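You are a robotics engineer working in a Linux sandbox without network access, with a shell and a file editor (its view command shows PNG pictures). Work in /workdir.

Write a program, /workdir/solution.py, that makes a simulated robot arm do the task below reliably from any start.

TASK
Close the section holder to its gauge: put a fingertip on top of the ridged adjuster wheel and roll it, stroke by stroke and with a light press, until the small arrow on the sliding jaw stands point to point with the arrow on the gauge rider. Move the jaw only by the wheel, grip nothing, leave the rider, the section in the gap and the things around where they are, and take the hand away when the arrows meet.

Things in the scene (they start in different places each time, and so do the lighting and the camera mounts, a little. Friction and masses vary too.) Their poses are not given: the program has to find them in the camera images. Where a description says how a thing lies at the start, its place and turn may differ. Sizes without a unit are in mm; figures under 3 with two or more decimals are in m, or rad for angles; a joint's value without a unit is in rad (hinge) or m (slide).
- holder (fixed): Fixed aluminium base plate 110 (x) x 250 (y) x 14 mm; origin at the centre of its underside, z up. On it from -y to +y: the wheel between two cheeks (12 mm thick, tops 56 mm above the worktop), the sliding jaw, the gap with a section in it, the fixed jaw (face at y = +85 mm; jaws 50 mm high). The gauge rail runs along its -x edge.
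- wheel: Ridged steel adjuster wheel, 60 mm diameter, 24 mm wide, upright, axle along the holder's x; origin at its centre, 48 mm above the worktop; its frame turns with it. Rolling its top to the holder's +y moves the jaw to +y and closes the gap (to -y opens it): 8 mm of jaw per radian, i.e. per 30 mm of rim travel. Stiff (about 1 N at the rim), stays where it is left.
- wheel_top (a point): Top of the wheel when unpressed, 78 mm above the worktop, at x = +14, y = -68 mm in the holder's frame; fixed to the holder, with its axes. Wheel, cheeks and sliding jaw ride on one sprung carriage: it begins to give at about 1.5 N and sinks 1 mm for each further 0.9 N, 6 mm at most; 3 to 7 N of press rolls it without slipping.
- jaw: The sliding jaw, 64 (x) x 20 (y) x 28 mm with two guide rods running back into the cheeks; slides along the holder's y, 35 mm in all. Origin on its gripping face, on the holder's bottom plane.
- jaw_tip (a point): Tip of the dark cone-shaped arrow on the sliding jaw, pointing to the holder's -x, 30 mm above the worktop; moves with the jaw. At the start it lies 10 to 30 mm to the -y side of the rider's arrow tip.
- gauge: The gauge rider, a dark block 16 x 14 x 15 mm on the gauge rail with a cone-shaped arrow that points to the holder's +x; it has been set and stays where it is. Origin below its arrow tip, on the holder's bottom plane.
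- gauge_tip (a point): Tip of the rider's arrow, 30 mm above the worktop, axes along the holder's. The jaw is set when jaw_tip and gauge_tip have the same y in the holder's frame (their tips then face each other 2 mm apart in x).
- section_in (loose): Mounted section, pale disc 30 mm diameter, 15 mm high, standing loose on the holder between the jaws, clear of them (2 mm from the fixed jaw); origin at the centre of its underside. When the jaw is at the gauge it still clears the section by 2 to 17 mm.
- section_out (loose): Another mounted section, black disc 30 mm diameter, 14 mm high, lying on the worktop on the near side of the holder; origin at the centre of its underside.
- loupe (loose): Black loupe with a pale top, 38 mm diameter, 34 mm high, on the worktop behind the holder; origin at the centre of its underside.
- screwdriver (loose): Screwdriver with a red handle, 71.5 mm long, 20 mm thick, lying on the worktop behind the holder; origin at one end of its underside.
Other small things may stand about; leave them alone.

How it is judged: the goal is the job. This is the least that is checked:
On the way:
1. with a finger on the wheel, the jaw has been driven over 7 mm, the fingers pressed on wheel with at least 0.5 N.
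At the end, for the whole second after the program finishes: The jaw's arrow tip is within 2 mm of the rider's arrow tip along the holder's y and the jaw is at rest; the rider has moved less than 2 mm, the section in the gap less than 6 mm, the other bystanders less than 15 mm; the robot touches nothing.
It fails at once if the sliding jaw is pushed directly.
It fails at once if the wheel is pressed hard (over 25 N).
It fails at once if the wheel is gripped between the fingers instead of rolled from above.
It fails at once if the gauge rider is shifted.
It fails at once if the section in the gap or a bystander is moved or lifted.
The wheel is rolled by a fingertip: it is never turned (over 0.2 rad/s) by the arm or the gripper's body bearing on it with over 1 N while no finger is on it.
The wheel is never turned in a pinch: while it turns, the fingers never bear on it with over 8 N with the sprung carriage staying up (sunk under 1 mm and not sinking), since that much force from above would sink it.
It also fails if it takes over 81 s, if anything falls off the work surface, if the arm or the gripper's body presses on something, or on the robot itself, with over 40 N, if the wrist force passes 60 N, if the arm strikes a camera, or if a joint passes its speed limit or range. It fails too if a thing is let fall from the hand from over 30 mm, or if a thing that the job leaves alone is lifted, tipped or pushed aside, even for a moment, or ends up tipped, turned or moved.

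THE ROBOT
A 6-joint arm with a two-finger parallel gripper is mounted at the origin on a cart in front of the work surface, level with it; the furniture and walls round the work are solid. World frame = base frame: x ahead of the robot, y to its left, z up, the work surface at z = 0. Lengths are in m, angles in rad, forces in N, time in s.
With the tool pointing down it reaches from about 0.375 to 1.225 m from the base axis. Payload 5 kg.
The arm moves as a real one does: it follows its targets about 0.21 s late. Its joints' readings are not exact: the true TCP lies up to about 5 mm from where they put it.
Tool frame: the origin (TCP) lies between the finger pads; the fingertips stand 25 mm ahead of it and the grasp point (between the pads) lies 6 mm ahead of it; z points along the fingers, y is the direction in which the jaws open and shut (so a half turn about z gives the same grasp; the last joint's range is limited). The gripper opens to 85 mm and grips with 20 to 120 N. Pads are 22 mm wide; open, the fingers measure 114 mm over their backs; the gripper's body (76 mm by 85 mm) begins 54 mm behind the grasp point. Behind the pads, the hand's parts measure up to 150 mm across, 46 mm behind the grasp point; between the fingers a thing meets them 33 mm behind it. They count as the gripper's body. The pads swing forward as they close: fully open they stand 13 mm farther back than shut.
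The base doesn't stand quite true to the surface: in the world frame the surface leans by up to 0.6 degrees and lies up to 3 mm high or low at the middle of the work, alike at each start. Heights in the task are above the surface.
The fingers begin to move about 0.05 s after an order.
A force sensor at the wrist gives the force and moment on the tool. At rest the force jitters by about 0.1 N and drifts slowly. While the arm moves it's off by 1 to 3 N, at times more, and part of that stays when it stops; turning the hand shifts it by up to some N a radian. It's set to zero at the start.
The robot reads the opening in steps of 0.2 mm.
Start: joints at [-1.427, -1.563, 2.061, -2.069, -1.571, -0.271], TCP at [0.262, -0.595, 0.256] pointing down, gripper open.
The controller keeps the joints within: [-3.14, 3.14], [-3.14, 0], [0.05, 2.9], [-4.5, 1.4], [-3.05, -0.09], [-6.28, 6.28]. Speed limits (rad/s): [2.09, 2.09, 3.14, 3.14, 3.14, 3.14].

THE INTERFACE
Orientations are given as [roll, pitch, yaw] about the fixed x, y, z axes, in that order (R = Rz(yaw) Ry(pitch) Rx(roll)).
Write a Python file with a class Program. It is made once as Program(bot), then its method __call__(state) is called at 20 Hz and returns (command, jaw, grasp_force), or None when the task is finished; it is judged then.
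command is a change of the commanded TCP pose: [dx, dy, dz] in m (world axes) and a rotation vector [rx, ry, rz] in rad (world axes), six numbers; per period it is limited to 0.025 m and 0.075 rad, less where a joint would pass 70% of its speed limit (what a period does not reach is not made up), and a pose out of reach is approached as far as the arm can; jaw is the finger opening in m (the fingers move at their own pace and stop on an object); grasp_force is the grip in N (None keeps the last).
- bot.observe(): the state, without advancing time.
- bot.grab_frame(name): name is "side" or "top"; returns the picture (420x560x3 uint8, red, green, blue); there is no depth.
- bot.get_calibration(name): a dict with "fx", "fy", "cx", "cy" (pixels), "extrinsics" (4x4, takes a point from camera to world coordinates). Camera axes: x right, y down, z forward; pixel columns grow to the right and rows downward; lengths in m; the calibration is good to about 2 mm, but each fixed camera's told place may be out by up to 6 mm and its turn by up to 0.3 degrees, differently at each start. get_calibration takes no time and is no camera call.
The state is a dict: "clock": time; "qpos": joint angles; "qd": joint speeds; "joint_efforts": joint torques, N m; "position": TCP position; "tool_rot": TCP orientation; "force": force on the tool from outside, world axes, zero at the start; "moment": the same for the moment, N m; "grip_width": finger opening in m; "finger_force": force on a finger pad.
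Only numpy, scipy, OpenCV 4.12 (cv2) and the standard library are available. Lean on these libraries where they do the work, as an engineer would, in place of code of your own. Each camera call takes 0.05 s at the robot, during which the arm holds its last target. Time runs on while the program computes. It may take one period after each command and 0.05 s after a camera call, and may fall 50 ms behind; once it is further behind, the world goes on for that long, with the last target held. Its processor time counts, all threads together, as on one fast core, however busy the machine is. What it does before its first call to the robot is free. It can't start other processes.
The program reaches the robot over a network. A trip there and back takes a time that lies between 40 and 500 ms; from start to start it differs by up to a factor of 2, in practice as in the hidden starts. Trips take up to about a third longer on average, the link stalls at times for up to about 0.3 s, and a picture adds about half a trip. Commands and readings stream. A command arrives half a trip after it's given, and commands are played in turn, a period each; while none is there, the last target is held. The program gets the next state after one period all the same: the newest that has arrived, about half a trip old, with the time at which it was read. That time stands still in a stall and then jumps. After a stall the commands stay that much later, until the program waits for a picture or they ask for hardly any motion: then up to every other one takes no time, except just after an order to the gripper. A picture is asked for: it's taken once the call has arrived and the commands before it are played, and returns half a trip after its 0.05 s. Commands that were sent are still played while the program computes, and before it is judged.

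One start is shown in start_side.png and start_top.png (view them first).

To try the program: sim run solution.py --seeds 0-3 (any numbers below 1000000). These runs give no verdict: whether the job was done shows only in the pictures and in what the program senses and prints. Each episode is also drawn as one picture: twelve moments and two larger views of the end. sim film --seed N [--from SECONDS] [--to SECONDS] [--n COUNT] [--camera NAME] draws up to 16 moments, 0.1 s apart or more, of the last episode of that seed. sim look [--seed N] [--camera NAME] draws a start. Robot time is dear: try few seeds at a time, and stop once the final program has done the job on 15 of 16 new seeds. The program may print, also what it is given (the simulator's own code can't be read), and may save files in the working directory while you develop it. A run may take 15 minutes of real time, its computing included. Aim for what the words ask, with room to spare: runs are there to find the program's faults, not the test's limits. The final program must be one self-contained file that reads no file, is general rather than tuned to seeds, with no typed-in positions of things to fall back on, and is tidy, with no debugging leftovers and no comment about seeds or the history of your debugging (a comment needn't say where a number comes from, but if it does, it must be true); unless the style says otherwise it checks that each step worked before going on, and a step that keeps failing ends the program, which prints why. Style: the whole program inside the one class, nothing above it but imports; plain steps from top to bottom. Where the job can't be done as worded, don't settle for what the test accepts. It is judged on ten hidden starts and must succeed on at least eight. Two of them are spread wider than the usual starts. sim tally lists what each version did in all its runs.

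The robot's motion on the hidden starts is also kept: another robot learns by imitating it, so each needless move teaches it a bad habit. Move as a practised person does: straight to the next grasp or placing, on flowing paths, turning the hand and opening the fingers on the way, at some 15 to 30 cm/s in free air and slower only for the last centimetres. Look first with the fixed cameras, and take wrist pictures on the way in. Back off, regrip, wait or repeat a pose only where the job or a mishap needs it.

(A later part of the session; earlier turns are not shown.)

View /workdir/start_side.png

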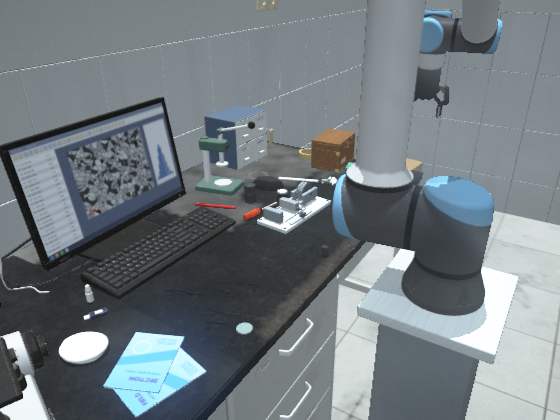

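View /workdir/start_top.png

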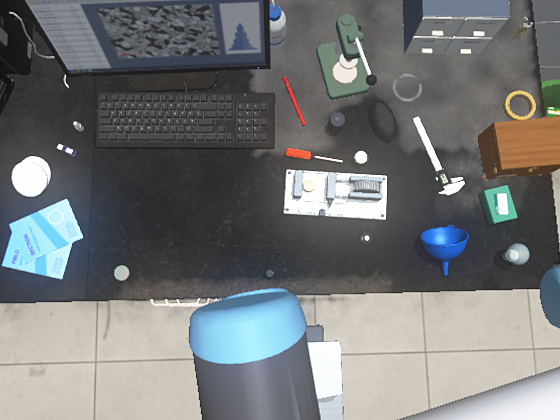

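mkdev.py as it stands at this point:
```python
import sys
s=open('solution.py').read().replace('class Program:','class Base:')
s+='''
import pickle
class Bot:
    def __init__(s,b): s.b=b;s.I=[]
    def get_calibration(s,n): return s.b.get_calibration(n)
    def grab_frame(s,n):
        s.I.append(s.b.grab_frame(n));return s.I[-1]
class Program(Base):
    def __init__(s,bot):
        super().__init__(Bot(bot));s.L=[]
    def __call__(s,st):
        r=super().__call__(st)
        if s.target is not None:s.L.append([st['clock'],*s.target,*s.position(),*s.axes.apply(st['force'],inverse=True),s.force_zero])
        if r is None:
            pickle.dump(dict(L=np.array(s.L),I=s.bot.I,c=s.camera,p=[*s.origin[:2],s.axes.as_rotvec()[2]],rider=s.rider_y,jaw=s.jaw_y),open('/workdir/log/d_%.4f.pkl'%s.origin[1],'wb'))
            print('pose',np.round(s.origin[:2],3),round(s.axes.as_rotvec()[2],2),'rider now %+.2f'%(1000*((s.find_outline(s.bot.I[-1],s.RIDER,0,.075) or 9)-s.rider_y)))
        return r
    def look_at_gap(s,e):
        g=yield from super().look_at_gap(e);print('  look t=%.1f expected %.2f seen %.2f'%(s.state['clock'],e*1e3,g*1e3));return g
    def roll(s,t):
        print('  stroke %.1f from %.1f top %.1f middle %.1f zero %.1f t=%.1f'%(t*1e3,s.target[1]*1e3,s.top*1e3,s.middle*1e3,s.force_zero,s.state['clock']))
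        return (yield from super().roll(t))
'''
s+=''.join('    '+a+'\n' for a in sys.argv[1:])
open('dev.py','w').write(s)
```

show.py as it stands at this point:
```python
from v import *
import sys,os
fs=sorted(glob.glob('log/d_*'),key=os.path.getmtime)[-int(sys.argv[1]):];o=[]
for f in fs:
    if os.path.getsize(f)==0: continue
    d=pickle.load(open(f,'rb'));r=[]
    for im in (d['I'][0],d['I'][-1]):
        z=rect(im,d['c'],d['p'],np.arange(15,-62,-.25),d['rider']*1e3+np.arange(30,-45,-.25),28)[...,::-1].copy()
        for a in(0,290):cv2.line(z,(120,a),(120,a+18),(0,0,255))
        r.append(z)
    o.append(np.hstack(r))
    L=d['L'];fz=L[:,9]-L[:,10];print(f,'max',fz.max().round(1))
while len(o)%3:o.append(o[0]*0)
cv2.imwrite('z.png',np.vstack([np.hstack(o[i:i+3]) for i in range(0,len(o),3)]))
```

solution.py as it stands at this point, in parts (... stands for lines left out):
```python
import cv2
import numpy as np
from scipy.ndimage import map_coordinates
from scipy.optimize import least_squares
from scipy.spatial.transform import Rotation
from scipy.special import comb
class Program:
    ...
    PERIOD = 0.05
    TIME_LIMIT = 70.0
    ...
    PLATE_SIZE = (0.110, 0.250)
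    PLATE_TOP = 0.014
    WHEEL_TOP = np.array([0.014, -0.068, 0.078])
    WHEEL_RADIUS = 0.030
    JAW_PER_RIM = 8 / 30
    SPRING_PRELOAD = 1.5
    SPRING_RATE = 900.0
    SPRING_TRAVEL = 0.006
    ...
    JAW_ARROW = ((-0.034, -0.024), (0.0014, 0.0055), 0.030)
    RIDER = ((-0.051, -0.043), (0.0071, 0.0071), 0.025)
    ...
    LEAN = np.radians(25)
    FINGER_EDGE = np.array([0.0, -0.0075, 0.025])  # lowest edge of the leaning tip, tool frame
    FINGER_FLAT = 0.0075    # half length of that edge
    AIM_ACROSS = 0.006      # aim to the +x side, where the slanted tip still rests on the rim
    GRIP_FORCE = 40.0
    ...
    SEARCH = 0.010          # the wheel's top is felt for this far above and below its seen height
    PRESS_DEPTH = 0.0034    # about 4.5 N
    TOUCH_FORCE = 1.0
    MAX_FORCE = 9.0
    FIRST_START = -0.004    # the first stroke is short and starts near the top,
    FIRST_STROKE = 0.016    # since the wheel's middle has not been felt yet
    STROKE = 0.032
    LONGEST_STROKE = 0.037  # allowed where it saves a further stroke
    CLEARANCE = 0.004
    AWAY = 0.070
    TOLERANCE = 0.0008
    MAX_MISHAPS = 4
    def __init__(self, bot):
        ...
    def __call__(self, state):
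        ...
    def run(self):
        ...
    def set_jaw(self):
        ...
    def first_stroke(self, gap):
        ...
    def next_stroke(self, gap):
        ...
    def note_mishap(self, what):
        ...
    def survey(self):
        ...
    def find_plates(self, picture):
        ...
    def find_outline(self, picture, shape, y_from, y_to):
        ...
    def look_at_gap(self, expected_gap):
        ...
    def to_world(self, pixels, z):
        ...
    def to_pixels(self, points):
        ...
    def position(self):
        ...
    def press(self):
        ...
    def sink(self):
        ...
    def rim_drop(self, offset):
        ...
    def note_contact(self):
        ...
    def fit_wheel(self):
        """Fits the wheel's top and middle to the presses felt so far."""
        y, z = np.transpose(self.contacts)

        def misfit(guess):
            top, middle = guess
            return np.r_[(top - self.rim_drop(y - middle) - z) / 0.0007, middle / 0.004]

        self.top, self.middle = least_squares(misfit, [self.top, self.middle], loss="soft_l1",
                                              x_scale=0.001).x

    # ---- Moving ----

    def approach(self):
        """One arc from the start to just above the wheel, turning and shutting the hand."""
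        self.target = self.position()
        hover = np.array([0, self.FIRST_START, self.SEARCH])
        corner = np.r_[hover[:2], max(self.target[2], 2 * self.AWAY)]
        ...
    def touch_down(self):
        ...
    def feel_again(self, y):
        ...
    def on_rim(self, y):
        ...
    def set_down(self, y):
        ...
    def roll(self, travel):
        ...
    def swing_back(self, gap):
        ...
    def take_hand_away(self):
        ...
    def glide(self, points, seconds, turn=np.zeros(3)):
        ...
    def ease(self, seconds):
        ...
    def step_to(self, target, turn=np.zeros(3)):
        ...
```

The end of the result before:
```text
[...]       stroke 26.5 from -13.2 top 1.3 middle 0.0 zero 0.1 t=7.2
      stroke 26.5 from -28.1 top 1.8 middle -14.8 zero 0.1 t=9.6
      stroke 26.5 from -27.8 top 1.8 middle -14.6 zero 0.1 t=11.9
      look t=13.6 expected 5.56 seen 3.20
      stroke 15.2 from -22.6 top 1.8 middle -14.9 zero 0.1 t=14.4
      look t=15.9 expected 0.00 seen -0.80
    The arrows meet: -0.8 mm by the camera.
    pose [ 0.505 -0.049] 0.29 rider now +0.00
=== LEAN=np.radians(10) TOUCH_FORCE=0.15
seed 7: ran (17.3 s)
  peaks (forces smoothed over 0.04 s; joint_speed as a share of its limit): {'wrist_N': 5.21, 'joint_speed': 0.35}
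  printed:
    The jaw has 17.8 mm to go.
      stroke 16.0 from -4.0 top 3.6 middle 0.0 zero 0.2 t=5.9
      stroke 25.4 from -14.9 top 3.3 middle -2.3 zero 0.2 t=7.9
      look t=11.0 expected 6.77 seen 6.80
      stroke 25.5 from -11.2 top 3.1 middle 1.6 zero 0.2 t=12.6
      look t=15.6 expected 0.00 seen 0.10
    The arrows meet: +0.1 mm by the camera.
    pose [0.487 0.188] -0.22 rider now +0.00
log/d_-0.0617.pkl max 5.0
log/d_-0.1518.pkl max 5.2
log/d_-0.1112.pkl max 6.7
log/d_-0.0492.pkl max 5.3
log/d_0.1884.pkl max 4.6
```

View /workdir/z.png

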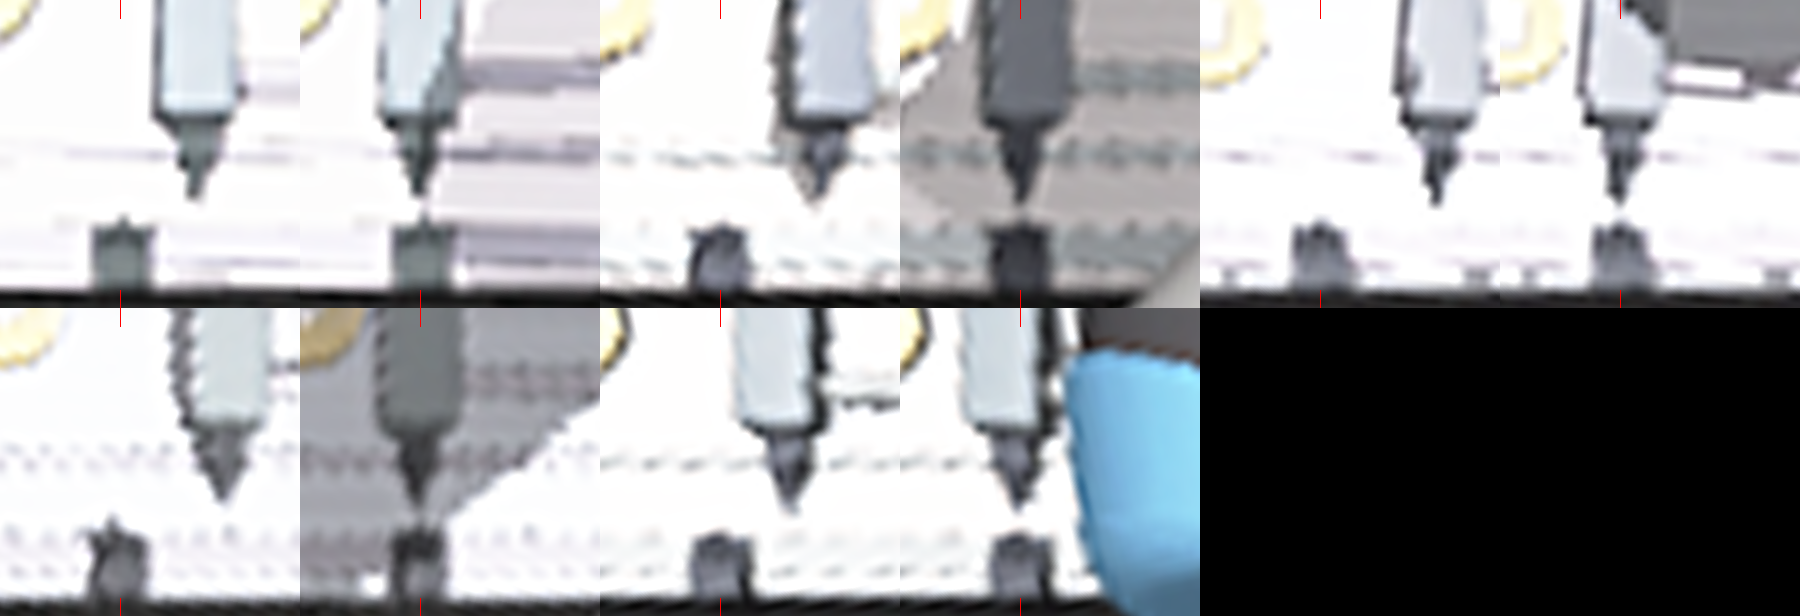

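```bash
cd /workdir; python3 - <<'E'
s=open('solution.py').read()
i=s.index("        self.top, self.middle = least");j=s.index("    # ---- Moving")
s=s[:i]+'''        fits = [least_squares(misfit, [self.top, middle], loss="soft_l1", x_scale=0.001)
                for middle in (-0.012, 0.0, 0.012)]
        self.top, self.middle = min(fits, key=lambda fit: fit.cost).x

'''+s[j:]
open('solution.py','w').write(s)
E
t(){ s=$1; shift; echo "=== $*"; python3 mkdev.py "$@"; sim run dev.py --seeds $s | grep -v -e drawn -e "1 run"; }
t 14 "WHEEL_TOP=np.array([0.014,-0.059,0.078])" "JAW_PER_RIM=5.3/30"
t 8 "def press(s): return super().press()+(1.2 if s.mishaps==0 and s.position()[2]<.008 else 0)"
python3 show.py 2; cat solution.py
```

```text
=== WHEEL_TOP=np.array([0.014,-0.059,0.078]) JAW_PER_RIM=5.3/30
seed 14: ran (19.92 s)
  peaks (forces smoothed over 0.04 s; joint_speed as a share of its limit): {'wrist_N': 5.02, 'joint_speed': 0.33}
  printed:
    The jaw has 25.6 mm to go.
      stroke 16.0 from -4.0 top 1.9 middle 0.0 zero 0.1 t=5.2
      stroke 25.8 from -27.2 top 1.7 middle -14.3 zero 0.1 t=7.4
      stroke 25.8 from -28.4 top 1.9 middle -15.5 zero 0.1 t=9.6
      stroke 25.8 from -28.1 top 1.8 middle -15.2 zero 0.1 t=11.9
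      stroke 25.8 from -28.4 top 1.9 middle -15.5 zero 0.1 t=14.1
    Stopped: the jaw's arrow is hidden
    pose [ 0.505 -0.049] 0.29 rider now -0.40
=== def press(s): return super().press()+(1.2 if s.mishaps==0 and s.position()[2]<.008 else 0)
seed 8: ran (15.52 s)
  peaks (forces smoothed over 0.04 s; joint_speed as a share of its limit): {'wrist_N': 5.29, 'joint_speed': 0.36}
  printed:
    The jaw has 12.8 mm to go.
      stroke 16.0 from -4.0 top 7.5 middle 0.0 zero 0.3 t=5.2
      look t=6.8 expected 8.53 seen 12.90
    Trying again: the finger did not press the wheel
      stroke 16.0 from -4.0 top 3.3 middle 0.0 zero 0.3 t=9.4
      look t=11.0 expected 8.63 seen 8.80
      stroke 33.0 from -17.7 top 2.9 middle -1.2 zero 0.3 t=12.0
      look t=13.8 expected 0.00 seen 0.00
    The arrows meet: +0.0 mm by the camera.
    pose [0.461 0.131] 0.23 rider now -0.20
log/d_-0.0492.pkl max 5.2
log/d_0.1312.pkl max 5.2
import cv2
import numpy as np
from scipy.ndimage import map_coordinates
from scipy.optimize import least_squares
from scipy.spatial.transform import Rotation
from scipy.special import comb


class Program:
    """Rolls the adjuster wheel with one fingertip until the jaw's arrow meets the rider's.

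    The shut hand leans away from the robot, so that only the outer fingertip meets the wheel
    and the top camera keeps the arrows in view. Hand positions are in the "wheel frame": the
    holder's axes, zero where the picture says that the fingertip touches the wheel's top.
    Units are m, rad, N and s.
    """

    PERIOD = 0.05
    TIME_LIMIT = 70.0

    # The holder.
    PLATE_SIZE = (0.110, 0.250)
    PLATE_TOP = 0.014
    WHEEL_TOP = np.array([0.014, -0.068, 0.078])
    WHEEL_RADIUS = 0.030
    JAW_PER_RIM = 8 / 30
    SPRING_PRELOAD = 1.5
    SPRING_RATE = 900.0
    SPRING_TRAVEL = 0.006

    # Outlines seen from above: holder x of both ends, half width at both ends, height.
    JAW_ARROW = ((-0.034, -0.024), (0.0014, 0.0055), 0.030)
    RIDER = ((-0.051, -0.043), (0.0071, 0.0071), 0.025)

    # The hand.
    LEAN = np.radians(25)
    FINGER_EDGE = np.array([0.0, -0.0075, 0.025])  # lowest edge of the leaning tip, tool frame
    FINGER_FLAT = 0.0075    # half length of that edge
    AIM_ACROSS = 0.006      # aim to the +x side, where the slanted tip still rests on the rim
    GRIP_FORCE = 40.0

    # The strokes.
    SEARCH = 0.010          # the wheel's top is felt for this far above and below its seen height
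    PRESS_DEPTH = 0.0034    # about 4.5 N
    TOUCH_FORCE = 1.0
    MAX_FORCE = 9.0
    FIRST_START = -0.004    # the first stroke is short and starts near the top,
    FIRST_STROKE = 0.016    # since the wheel's middle has not been felt yet
    STROKE = 0.032
    LONGEST_STROKE = 0.037  # allowed where it saves a further stroke
    CLEARANCE = 0.004
    AWAY = 0.070
    TOLERANCE = 0.0008
    MAX_MISHAPS = 4

    def __init__(self, bot):
        self.bot = bot
        self.camera = bot.get_calibration("top")
        self.state = None
        self.target = None      # commanded hand position
        self.top = 0.0          # felt height of the wheel's top
        self.middle = 0.0       # felt y of the wheel's axle
        self.force_zero = 0.0
        self.contacts = []      # (y, unpressed height of the rim) wherever the finger pressed
        self.mishaps = 0
        self.steps = self.run()

    def __call__(self, state):
        self.state = state
        command = next(self.steps, None)
        return None if command is None else (command, 0.0, self.GRIP_FORCE)

    # ---- The job ----

    def run(self):
        try:
            yield from self.set_jaw()
        except RuntimeError as reason:
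            print("Stopped:", reason)
            if self.target is not None:
                yield from self.take_hand_away()

    def set_jaw(self):
        # 1. Find the holder and both arrows.
        gap = self.survey()

        # 2. Bring the fingertip over the wheel and feel for its top.
        yield from self.approach()
        yield from self.touch_down()
        travel = self.first_stroke(gap)

        while True:
            # 3. Roll one stroke.
            known = len(self.contacts)
            rolled = yield from self.roll(travel)
            gap -= rolled * self.JAW_PER_RIM

            # 4. If that should have done it, take the hand away and check the arrows.
            if abs(gap) < self.TOLERANCE:
                yield from self.take_hand_away()
                gap = yield from self.look_at_gap(gap)
                if abs(gap) < self.TOLERANCE:
                    print(f"The arrows meet: {gap * 1000:+.1f} mm by the camera.")
                    return
                self.note_mishap(f"the arrows are still {gap * 1000:+.1f} mm apart")
                yield from self.swing_back(gap)

            # 5. Otherwise swing back, and look before the last stroke.
            else:
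                yield from self.swing_back(gap)
                if abs(gap) <= self.LONGEST_STROKE * self.JAW_PER_RIM:
                    gap = yield from self.look_at_gap(gap)

            # 6. Check that the stroke pressed the wheel, and set the finger down for the next.
            if self.state["clock"] > self.TIME_LIMIT:
                raise RuntimeError("out of time")
            if len(self.contacts) - known >= 3:
                self.fit_wheel()
                travel = self.next_stroke(gap)
                yield from self.set_down(self.middle - travel / 2)
            else:
                self.note_mishap("the finger did not press the wheel")
                travel = self.first_stroke(gap)
                yield from self.feel_again(self.middle + np.sign(travel) * self.FIRST_START)

    def first_stroke(self, gap):
        return np.clip(gap / self.JAW_PER_RIM, -self.FIRST_STROKE, self.FIRST_STROKE)

    def next_stroke(self, gap):
        """Signed rim travel of the next of the fewest equal strokes that close the gap."""
        rim = gap / self.JAW_PER_RIM
        return rim if abs(rim) <= self.LONGEST_STROKE else rim / np.ceil(abs(rim) / self.STROKE)

    def note_mishap(self, what):
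        self.mishaps += 1
        if self.mishaps > self.MAX_MISHAPS:
            raise RuntimeError(f"too many mishaps, the last: {what}")
        print("Trying again:", what)

    # ---- Seeing ----

    def survey(self):
        """Sets up the wheel frame and returns how far the jaw has to go."""
        picture = self.bot.grab_frame("top")
        for self.origin, self.axes in self.find_plates(picture):
            self.rider_y = self.find_outline(picture, self.RIDER, 0.0, 0.075)
            if self.rider_y is None:
                continue
            self.jaw_y = self.find_outline(picture, self.JAW_ARROW,
                                           self.rider_y - 0.040, self.rider_y)
            if self.jaw_y is not None:
                break
        else:
            raise RuntimeError("no holder with both arrows is to be seen")

        down = Rotation.from_euler("xyz", [np.pi, 0, -np.pi / 2])
        self.tool = self.axes * Rotation.from_euler("y", self.LEAN) * down
        aim = self.origin + self.axes.apply(self.WHEEL_TOP + [self.AIM_ACROSS, 0, 0])
        self.wheel_origin = aim - self.tool.apply(self.FINGER_EDGE)
        gap = self.rider_y - self.jaw_y
        print(f"The jaw has {gap * 1000:.1f} mm to go.")
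        return gap

    def find_plates(self, picture):
        """Origin and axes of each bright rectangle of about the plate's size, best first."""
        found = []
        for level in (110, 140, 170):
            bright = (picture.min(axis=2) > level).astype(np.uint8)
            for contour in cv2.findContours(bright, cv2.RETR_EXTERNAL, cv2.CHAIN_APPROX_NONE)[0]:
                if len(contour) < 150:
                    continue
                outline = self.to_world(contour[:, 0], self.PLATE_TOP)[:, :2].astype(np.float32)
                centre, size, angle = cv2.minAreaRect(outline)
                if size[0] > size[1]:
                    size, angle = size[::-1], angle + 90
                misfit = np.abs(np.divide(size, self.PLATE_SIZE) - 1).sum()
                unfilled = 1 - cv2.contourArea(outline) / np.prod(size)
                if misfit < 0.1 and unfilled < 0.4:
                    found.append((misfit + unfilled, centre, (angle + 90) % 180 - 90))
        return [(np.array([*centre, 0]), Rotation.from_euler("z", yaw, degrees=True))
                for _, centre, yaw in sorted(found)]

    def find_outline(self, picture, shape, y_from, y_to):
        """Holder y at which a dark shape's two edges show best, or None if they don't show."""
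        ends, half_widths, z = shape
        grey = cv2.cvtColor(picture, cv2.COLOR_RGB2GRAY).astype(float)
        y = np.arange(y_from, y_to, 0.0001)
        x, half_width = np.linspace(*ends, 20), np.linspace(*half_widths, 20)
        across = np.array([[-1], [1]]) * (half_width + np.array([[[0.0013]], [[-0.0013]]]))
        points = np.stack(np.broadcast_arrays(x, y[:, None, None, None] + across, z), axis=-1)
        u, v = self.to_pixels(self.origin + points @ self.axes.as_matrix().T)
        outside, inside = map_coordinates(grey, [v, u], order=3).mean(axis=3).swapaxes(0, 1)
        contrast = outside - inside
        best = contrast.sum(axis=1).argmax()
        edges = contrast[best] / outside[best]
        clear = edges.mean() > 0.12 and edges.min() > 0.03 and 0 < best < len(y) - 1
        return y[best] if clear else None

    def look_at_gap(self, expected_gap):
        """Measures how far the jaw still has to go, moving the hand aside if it hides the arrow."""
        y_from, y_to = sorted((self.jaw_y, self.rider_y - expected_gap))
        for retry in (False, True):
            if retry:
                above = np.r_[self.target[:2], self.top + self.AWAY]
                yield from self.glide([above, above - [0, self.AWAY, 0]], 1.0)
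            picture = self.bot.grab_frame("top")
            jaw_y = self.find_outline(picture, self.JAW_ARROW, y_from - 0.004, y_to + 0.004)
            if jaw_y is not None:
                break
        else:
            raise RuntimeError("the jaw's arrow is hidden")

        # Shadows bias a reading a little, so the rider's first reading is averaged with this one.
        rider_y = self.find_outline(picture, self.RIDER, self.rider_y - 0.003, self.rider_y + 0.003)
        self.jaw_y = jaw_y
        return (self.rider_y if rider_y is None else (self.rider_y + rider_y) / 2) - jaw_y

    def to_world(self, pixels, z):
        c, pose = self.camera, self.camera["extrinsics"]
        flat = (pixels - [c["cx"], c["cy"]]) / [c["fx"], c["fy"]]
        rays = np.c_[flat, np.ones(len(flat))] @ pose[:3, :3].T
        return pose[:3, 3] + rays * (z - pose[2, 3]) / rays[:, 2:]

    def to_pixels(self, points):
        c, pose = self.camera, self.camera["extrinsics"]
        x, y, z = np.moveaxis((points - pose[:3, 3]) @ pose[:3, :3], -1, 0)
        return c["fx"] * x / z + c["cx"], c["fy"] * y / z + c["cy"]

    # ---- Feeling ----

    def position(self):
        return self.axes.apply(self.state["position"] - self.wheel_origin, inverse=True)

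    def press(self):
        return self.state["force"][2] - self.force_zero

    def sink(self):
        """How far the present press has sunk the sprung carriage."""
        sink = (self.press() - self.SPRING_PRELOAD) / self.SPRING_RATE
        return np.clip(sink, 0, self.SPRING_TRAVEL)

    def rim_drop(self, offset):
        """How much lower the fingertip meets the rim at this offset from the axle."""
        overhang = np.clip(np.abs(offset) - self.FINGER_FLAT, 0, self.WHEEL_RADIUS)
        return self.WHEEL_RADIUS - np.sqrt(self.WHEEL_RADIUS ** 2 - overhang ** 2)

    def note_contact(self):
        _, y, z = self.position()
        if z < self.top + 0.002 and self.press() > self.SPRING_PRELOAD + 0.5:
            self.contacts.append((y, z + self.sink()))

    def fit_wheel(self):
        """Fits the wheel's top and middle to the presses felt so far."""
        y, z = np.transpose(self.contacts)

        def misfit(guess):
            top, middle = guess
            return np.r_[(top - self.rim_drop(y - middle) - z) / 0.0007, middle / 0.004]

        fits = [least_squares(misfit, [self.top, middle], loss="soft_l1", x_scale=0.001)
                for middle in (-0.012, 0.0, 0.012)]
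        self.top, self.middle = min(fits, key=lambda fit: fit.cost).x

    # ---- Moving ----

    def approach(self):
        """One arc from the start to just above the wheel, turning and shutting the hand."""
        self.target = self.position()
        hover = np.array([0, self.FIRST_START, self.SEARCH])
        corner = np.r_[hover[:2], max(self.target[2], 2 * self.AWAY)]
        length = np.linalg.norm(corner - self.target) + np.linalg.norm(hover - corner)
        turn = self.tool * Rotation.from_euler("xyz", self.state["tool_rot"]).inv()
        yield from self.glide([corner, hover], length / 0.22, turn.as_rotvec())

    def touch_down(self):
        """Lowers the finger until it presses the wheel.

        The target never leads the last reading by more than the press depth, so a slow link
        makes the touch slower but not harder.
        """
        zero_above = self.target[2] - 0.002
        free, felt = [], set()
        while len(felt) < 2:
            z = self.position()[2]
            if z > zero_above:
                free.append(self.state["force"][2])
                self.force_zero = np.median(free[-7:])
            elif self.press() > self.TOUCH_FORCE:
                felt.add(self.state["clock"])
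            else:
                felt.clear()
            if z < -self.SEARCH or self.state["clock"] > self.TIME_LIMIT:
                raise RuntimeError("the finger does not find the wheel")
            self.top = z + self.sink()
            lower = np.clip(self.target[2] - (self.top - self.PRESS_DEPTH), 0, 0.0007)
            yield self.step_to(self.target - [0, 0, lower])
        yield from self.glide([self.on_rim(self.target[1])], 0.1)

    def feel_again(self, y):
        """Forgets the presses felt so far and touches down afresh."""
        self.contacts.clear()
        yield from self.glide([np.array([0, y, self.top + self.SEARCH / 2])], 0.6)
        yield from self.touch_down()

    def on_rim(self, y):
        return np.array([0, y, self.top - self.rim_drop(y - self.middle) - self.PRESS_DEPTH])

    def set_down(self, y):
        above = np.array([0, y, self.top + self.CLEARANCE])
        seconds = 0.45 + np.linalg.norm(above - self.target) / 0.12
        yield from self.glide([above, above, self.on_rim(y)], seconds)

    def roll(self, travel):
        """Draws the pressing finger along the rim and returns how far it went."""
        start = self.target[1]
        for share in self.ease(0.35 + abs(travel) / 0.055):
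            if self.press() > self.MAX_FORCE:
                self.note_mishap("the press grew too hard")
                break
            yield self.step_to(self.on_rim(start + share * travel))
            self.note_contact()
        return self.target[1] - start

    def swing_back(self, gap):
        """Arcs over to just above the next stroke's start, until the readings show the lift."""
        above = np.array([0, self.middle - self.next_stroke(gap) / 2, self.top + self.CLEARANCE])
        lifted = np.r_[self.target[:2], max(self.target[2], above[2] + 0.003)]
        seconds = 0.65 + np.linalg.norm(above - self.target) / 0.12
        for command in self.glide([lifted, lifted, above + [0, 0, 0.003], above], seconds):
            yield command
            self.note_contact()
        while self.position()[2] < self.top and self.state["clock"] < self.TIME_LIMIT:
            yield self.step_to(self.target)
            self.note_contact()

    def take_hand_away(self):
        away = np.r_[self.target[:2], max(self.target[2], self.top + self.AWAY)]
        for command in self.glide([self.target, away], 0.8):
            yield command
            self.note_contact()

    def glide(self, points, seconds, turn=np.zeros(3)):
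        """Follows the Bezier curve from the present target along the given control points."""
        points = np.array([self.target, *points])
        order = len(points) - 1
        k = np.arange(order + 1)
        turned = 0.0
        for share in self.ease(seconds):
            weights = comb(order, k) * share ** k * (1 - share) ** (order - k)
            turn_share = 1 - (1 - share) ** 2
            yield self.step_to(weights @ points, turn * (turn_share - turned))
            turned = turn_share

    def ease(self, seconds):
        """Shares of the way, one for each period, that start and end at rest."""
        t = np.linspace(0, 1, int(np.ceil(seconds / self.PERIOD)) + 1)[1:]
        return t * t * (3 - 2 * t)

    def step_to(self, target, turn=np.zeros(3)):
        shift = self.axes.apply(target - self.target)
        self.target = target
        return np.r_[shift, turn]
```

```bash
cd /workdir; python3 - <<'E'
s=open('solution.py').read()
def rep(a,b):
    global s
    assert s.count(a)==1,a
    s=s.replace(a,b)
rep("for retry in (False, True):","for retry, margin in ((False, 0.004), (True, 0.012)):")
rep("y_from - 0.004, y_to + 0.004","y_from - margin, y_to + margin")
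rep("""                    gap = yield from self.look_at_gap(gap)

""","""                    expected = gap
                    gap = yield from self.look_at_gap(expected)
                    if abs(gap - expected) > self.MAX_SLIP:
                        self.note_mishap("the jaw has not followed the strokes")

""")
rep("    MAX_MISHAPS = 4\n","    MAX_SLIP = 0.003\n    MAX_MISHAPS = 5\n")
open('solution.py','w').write(s)
E
python3 mkdev.py "JAW_PER_RIM=5.3/30"; sim run dev.py --seeds 14 | grep -v drawn
```

```text
seed 14: ran (29.32 s)
  peaks (forces smoothed over 0.04 s; joint_speed as a share of its limit): {'wrist_N': 5.07, 'joint_speed': 0.32}
  printed:
    The jaw has 25.6 mm to go.
      stroke 16.0 from -4.0 top 2.7 middle 0.0 zero 0.1 t=5.2
      stroke 25.8 from -19.7 top 2.1 middle -6.8 zero 0.1 t=7.2
      stroke 25.8 from -19.1 top 2.0 middle -6.2 zero 0.1 t=9.4
      stroke 25.8 from -18.5 top 1.9 middle -5.7 zero 0.1 t=11.8
      stroke 25.8 from -19.2 top 1.9 middle -6.3 zero 0.1 t=14.0
      look t=17.1 expected 4.55 seen -4.80
    Trying again: the jaw has not followed the strokes
      stroke -27.2 from 7.5 top 1.9 middle -6.0 zero 0.1 t=19.0
      look t=20.6 expected 0.00 seen 2.20
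    Trying again: the arrows are still +2.2 mm apart
      stroke 12.5 from -11.5 top 1.9 middle -5.3 zero 0.1 t=22.9
      look t=24.3 expected 0.00 seen -1.20
    Trying again: the arrows are still -1.2 mm apart
      stroke -6.8 from -1.9 top 1.9 middle -5.3 zero 0.1 t=26.3
      look t=27.6 expected 0.00 seen 0.75
    The arrows meet: +0.7 mm by the camera.
    pose [ 0.505 -0.049] 0.29 rider now -0.10
1 run
```

```bash
cd /workdir; sim run solution.py --seeds 100-107
```

```text
seed 100: ran (13.93 s)
  peaks (forces smoothed over 0.04 s; joint_speed as a share of its limit): {'wrist_N': 5.62, 'joint_speed': 0.33}
  printed:
    The jaw has 20.5 mm to go.
    The arrows meet: -0.6 mm by the camera.
seed 101: ran (14.26 s)
  peaks (forces smoothed over 0.04 s; joint_speed as a share of its limit): {'wrist_N': 5.06, 'joint_speed': 0.31}
  printed:
    The jaw has 18.2 mm to go.
    The arrows meet: -0.3 mm by the camera.
seed 102: ran (11.53 s)
  peaks (forces smoothed over 0.04 s; joint_speed as a share of its limit): {'wrist_N': 5.01, 'joint_speed': 0.32}
  printed:
    The jaw has 12.8 mm to go.
    The arrows meet: +0.0 mm by the camera.
seed 103: ran (13.44 s)
  peaks (forces smoothed over 0.04 s; joint_speed as a share of its limit): {'wrist_N': 4.9, 'joint_speed': 0.32}
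  printed:
    The jaw has 15.8 mm to go.
    The arrows meet: +0.4 mm by the camera.
seed 104: ran (13.73 s)
  peaks (forces smoothed over 0.04 s; joint_speed as a share of its limit): {'wrist_N': 4.96, 'joint_speed': 0.33}
  printed:
    The jaw has 17.2 mm to go.
    The arrows meet: -0.2 mm by the camera.
seed 105: ran (14.15 s)
  peaks (forces smoothed over 0.04 s; joint_speed as a share of its limit): {'wrist_N': 5.17, 'joint_speed': 0.33}
  printed:
    The jaw has 21.0 mm to go.
    The arrows meet: -0.3 mm by the camera.
seed 106: ran (15.96 s)
  peaks (forces smoothed over 0.04 s; joint_speed as a share of its limit): {'wrist_N': 5.14, 'joint_speed': 0.3}
  printed:
    The jaw has 27.2 mm to go.
    The arrows meet: +0.4 mm by the camera.
seed 107: ran (16.06 s)
  peaks (forces smoothed over 0.04 s; joint_speed as a share of its limit): {'wrist_N': 5.2, 'joint_speed': 0.32}
  printed:
    The jaw has 27.5 mm to go.
    The arrows meet: -0.3 mm by the camera.
seed 100 drawn, picture: /workdir/pics/film_44_100.png
seed 101 drawn, picture: /workdir/pics/film_44_101.png
seed 102 drawn, picture: /workdir/pics/film_44_102.png
seed 103 drawn, picture: /workdir/pics/film_44_103.png
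seed 104 drawn, picture: /workdir/pics/film_44_104.png
seed 105 drawn, picture: /workdir/pics/film_44_105.png
seed 106 drawn, picture: /workdir/pics/film_44_106.png
seed 107 drawn, picture: /workdir/pics/film_44_107.png
8 run
```

```bash
cd /workdir; sim run solution.py --seeds 108-115 | grep -v drawn; cat > fin.py <<'E'
import cv2,glob,numpy as np
o=[]
for s in range(100,116):
    a=cv2.imread(sorted(glob.glob('pics/film_*_%d.png'%s))[-1])[675:,:600]
    m=cv2.morphologyEx(((a[...,2].astype(int)-a[...,0]>30)&(a[...,1]>120)&(abs(a[...,2].astype(int)-a[...,1])<40)).astype(np.uint8),cv2.MORPH_CLOSE,np.ones((5,5)))
    m[:170]=0;m[275:]=0;m[:,:130]=0;m[:,420:]=0
    n,l,st,c=cv2.connectedComponentsWithStats(m);u,v=c[1+st[1:,4].argmax()].astype(int) if n>1 else (280,220)
    z=cv2.resize(a[v-20:v+45,u-22:u+56],None,fx=6,fy=6,interpolation=cv2.INTER_CUBIC);cv2.putText(z,str(s),(5,25),0,.8,(0,0,255),2);o.append(z)
cv2.imwrite('z.png',np.vstack([np.hstack(o[i:i+4]) for i in range(0,16,4)]))
E
python3 fin.py; sim film --seed 107 --from 1 --to 15 --n 16; sim tally
```

View /workdir/z.png

View /workdir/pics/film_44_107.png

```text
seed 108: ran (16.66 s)
  peaks (forces smoothed over 0.04 s; joint_speed as a share of its limit): {'wrist_N': 5.08, 'joint_speed': 0.33}
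  printed:
    The jaw has 23.6 mm to go.
    The arrows meet: +0.2 mm by the camera.
seed 109: ran (14.07 s)
  peaks (forces smoothed over 0.04 s; joint_speed as a share of its limit): {'wrist_N': 5.89, 'joint_speed': 0.34}
  printed:
    The jaw has 15.0 mm to go.
    The arrows meet: +0.0 mm by the camera.
seed 110: ran (15.21 s)
  peaks (forces smoothed over 0.04 s; joint_speed as a share of its limit): {'wrist_N': 5.03, 'joint_speed': 0.31}
  printed:
    The jaw has 22.9 mm to go.
    The arrows meet: +0.1 mm by the camera.
seed 111: ran (13.85 s)
  peaks (forces smoothed over 0.04 s; joint_speed as a share of its limit): {'wrist_N': 5.11, 'joint_speed': 0.29}
  printed:
    The jaw has 18.6 mm to go.
    The arrows meet: +0.3 mm by the camera.
seed 112: ran (14.21 s)
  peaks (forces smoothed over 0.04 s; joint_speed as a share of its limit): {'wrist_N': 5.01, 'joint_speed': 0.34}
  printed:
    The jaw has 20.0 mm to go.
    The arrows meet: -0.0 mm by the camera.
seed 113: ran (10.52 s)
  peaks (forces smoothed over 0.04 s; joint_speed as a share of its limit): {'wrist_N': 5.02, 'joint_speed': 0.29}
  printed:
    The jaw has 13.3 mm to go.
    The arrows meet: -0.3 mm by the camera.
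seed 114: ran (14.87 s)
  peaks (forces smoothed over 0.04 s; joint_speed as a share of its limit): {'wrist_N': 4.9, 'joint_speed': 0.29}
  printed:
    The jaw has 25.3 mm to go.
    The arrows meet: -0.3 mm by the camera.
seed 115: ran (14.75 s)
  peaks (forces smoothed over 0.04 s; joint_speed as a share of its limit): {'wrist_N': 5.07, 'joint_speed': 0.35}
  printed:
    The jaw has 20.4 mm to go.
    The arrows meet: -0.3 mm by the camera.
8 run
picture: /workdir/pics/part_0_107.png
versions 1-2: 16 runs
version 3, exp2.py: 2 runs, on seeds 4,9; peak wrist force 3 N, highest fall 0 mm, largest shift of a thing to be left alone 0 mm
version 4, dev.py: 4 runs, on seeds 0-3; peak wrist force 6 N, highest fall 0 mm, largest shift of a thing to be left alone 0 mm
version 5, dev.py: 6 runs, on seeds 0,5,8,11-12,14; peak wrist force 5 N, highest fall 0 mm, largest shift of a thing to be left alone 0 mm
version 6, dev.py: 1 runs, on seeds 4; peak wrist force 5 N, highest fall 0 mm, largest shift of a thing to be left alone 0 mm
version 7, dev.py: 1 runs, on seeds 9; peak wrist force 5 N, highest fall 0 mm, largest shift of a thing to be left alone 0 mm
version 8, dev.py: 1 runs, on seeds 3; peak wrist force 7 N, highest fall 0 mm, largest shift of a thing to be left alone 0 mm
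version 9, dev.py: 1 runs, on seeds 14; peak wrist force 5 N, highest fall 0 mm, largest shift of a thing to be left alone 0 mm
version 10, dev.py: 1 runs, on seeds 7; peak wrist force 5 N, highest fall 0 mm, largest shift of a thing to be left alone 0 mm
version 11, dev.py: 1 runs, on seeds 14; peak wrist force 5 N, highest fall 0 mm, largest shift of a thing to be left alone 0 mm
version 12, dev.py: 1 runs, on seeds 8; peak wrist force 5 N, highest fall 0 mm, largest shift of a thing to be left alone 0 mm
version 13, dev.py: 1 runs, on seeds 14; peak wrist force 5 N, highest fall 0 mm, largest shift of a thing to be left alone 2 mm
version 14, solution.py as it stands: 16 runs, on seeds 100-115; peak wrist force 6 N, highest fall 0 mm, largest shift of a thing to be left alone 0 mm
```

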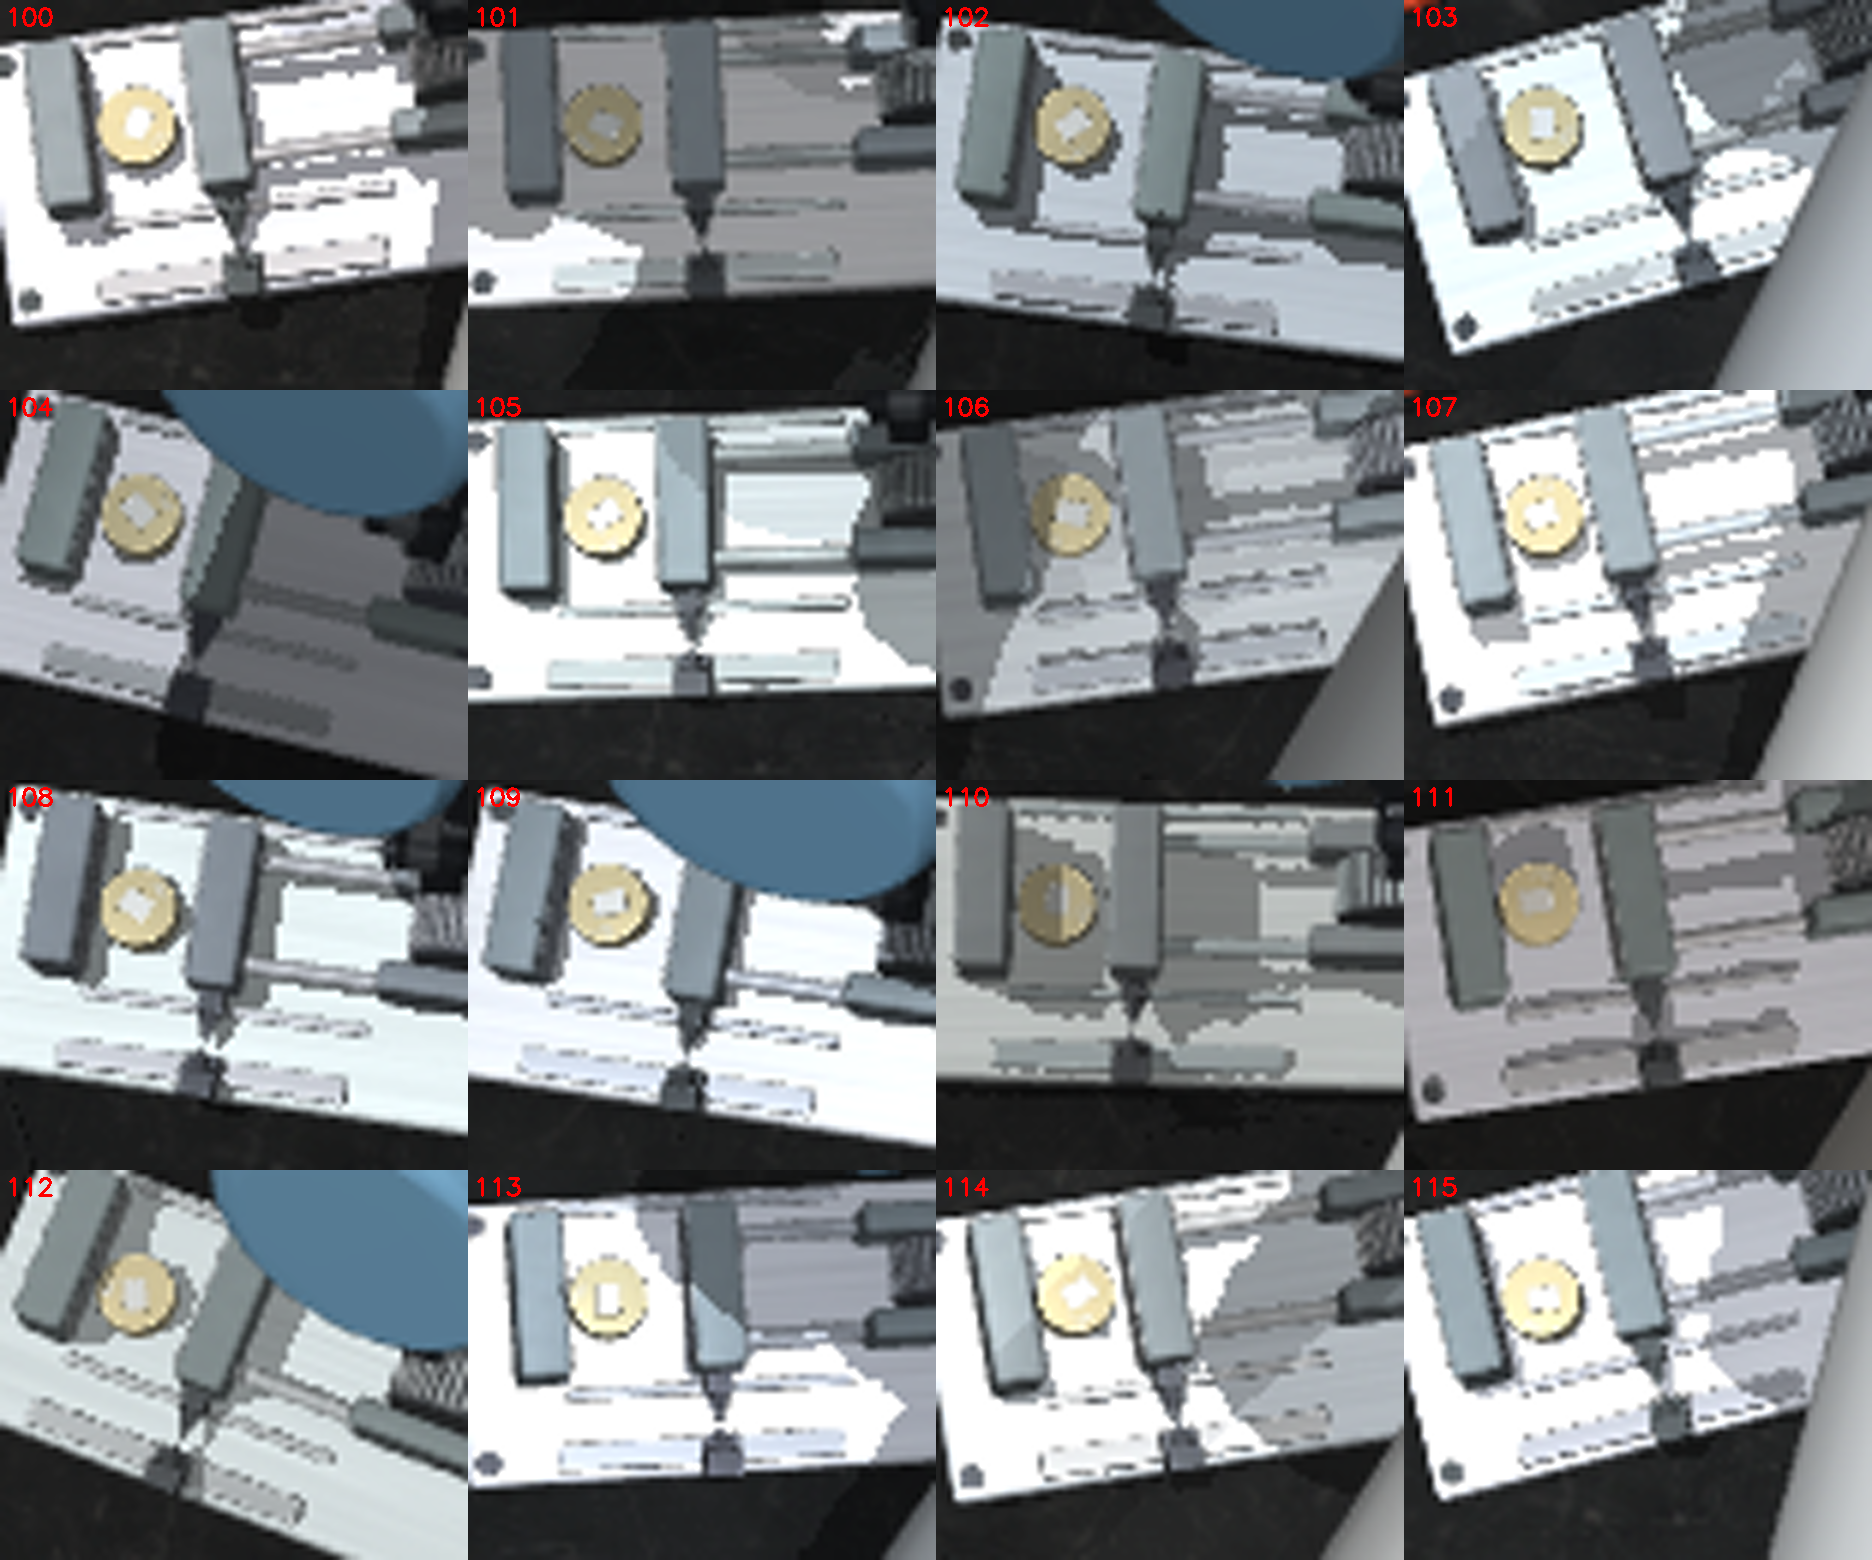

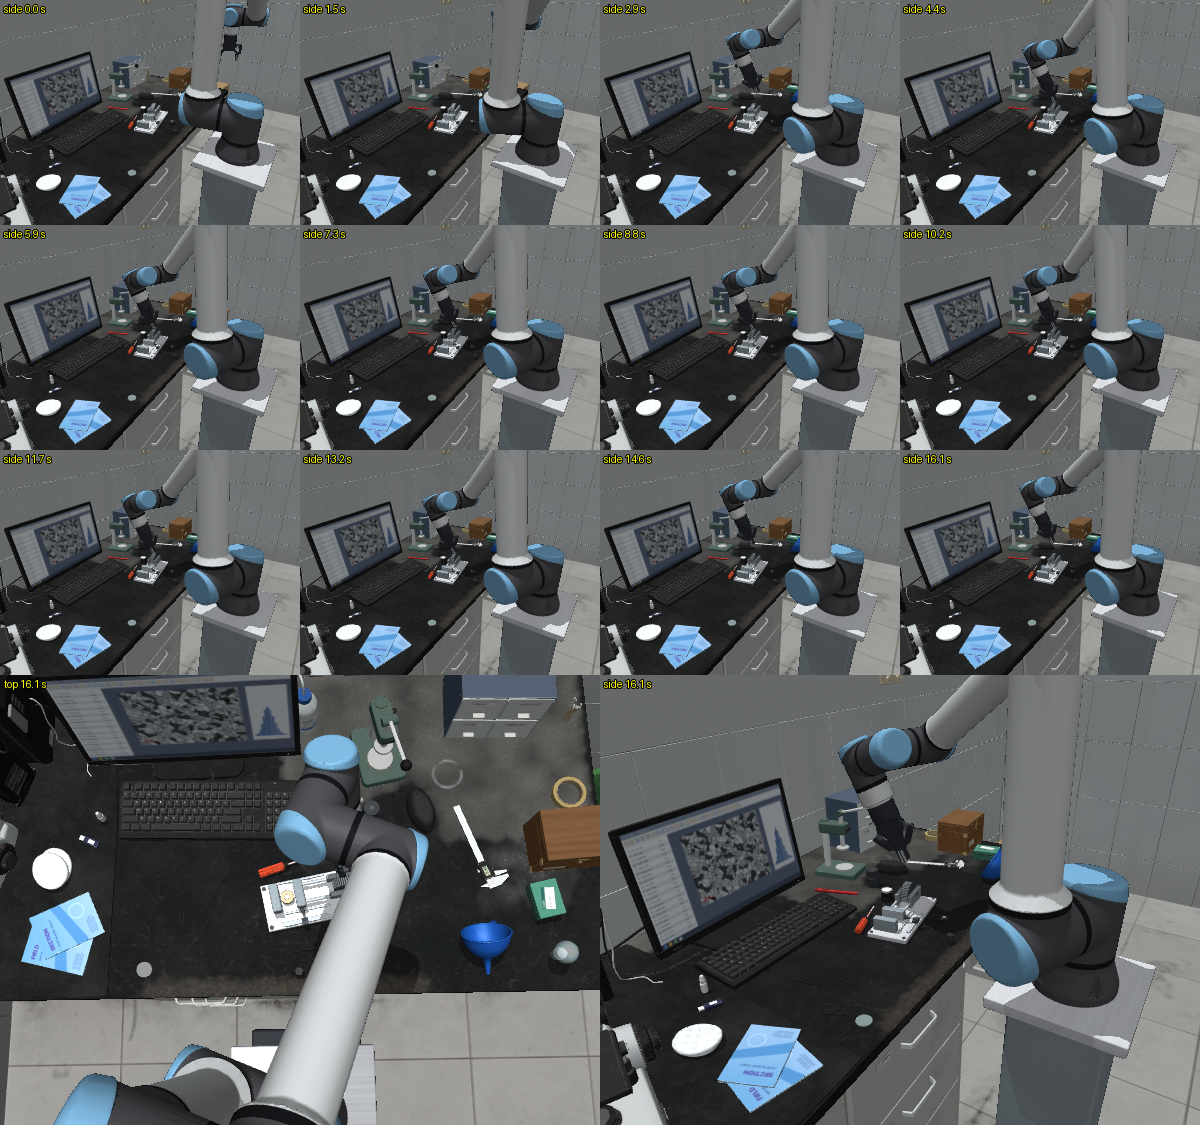

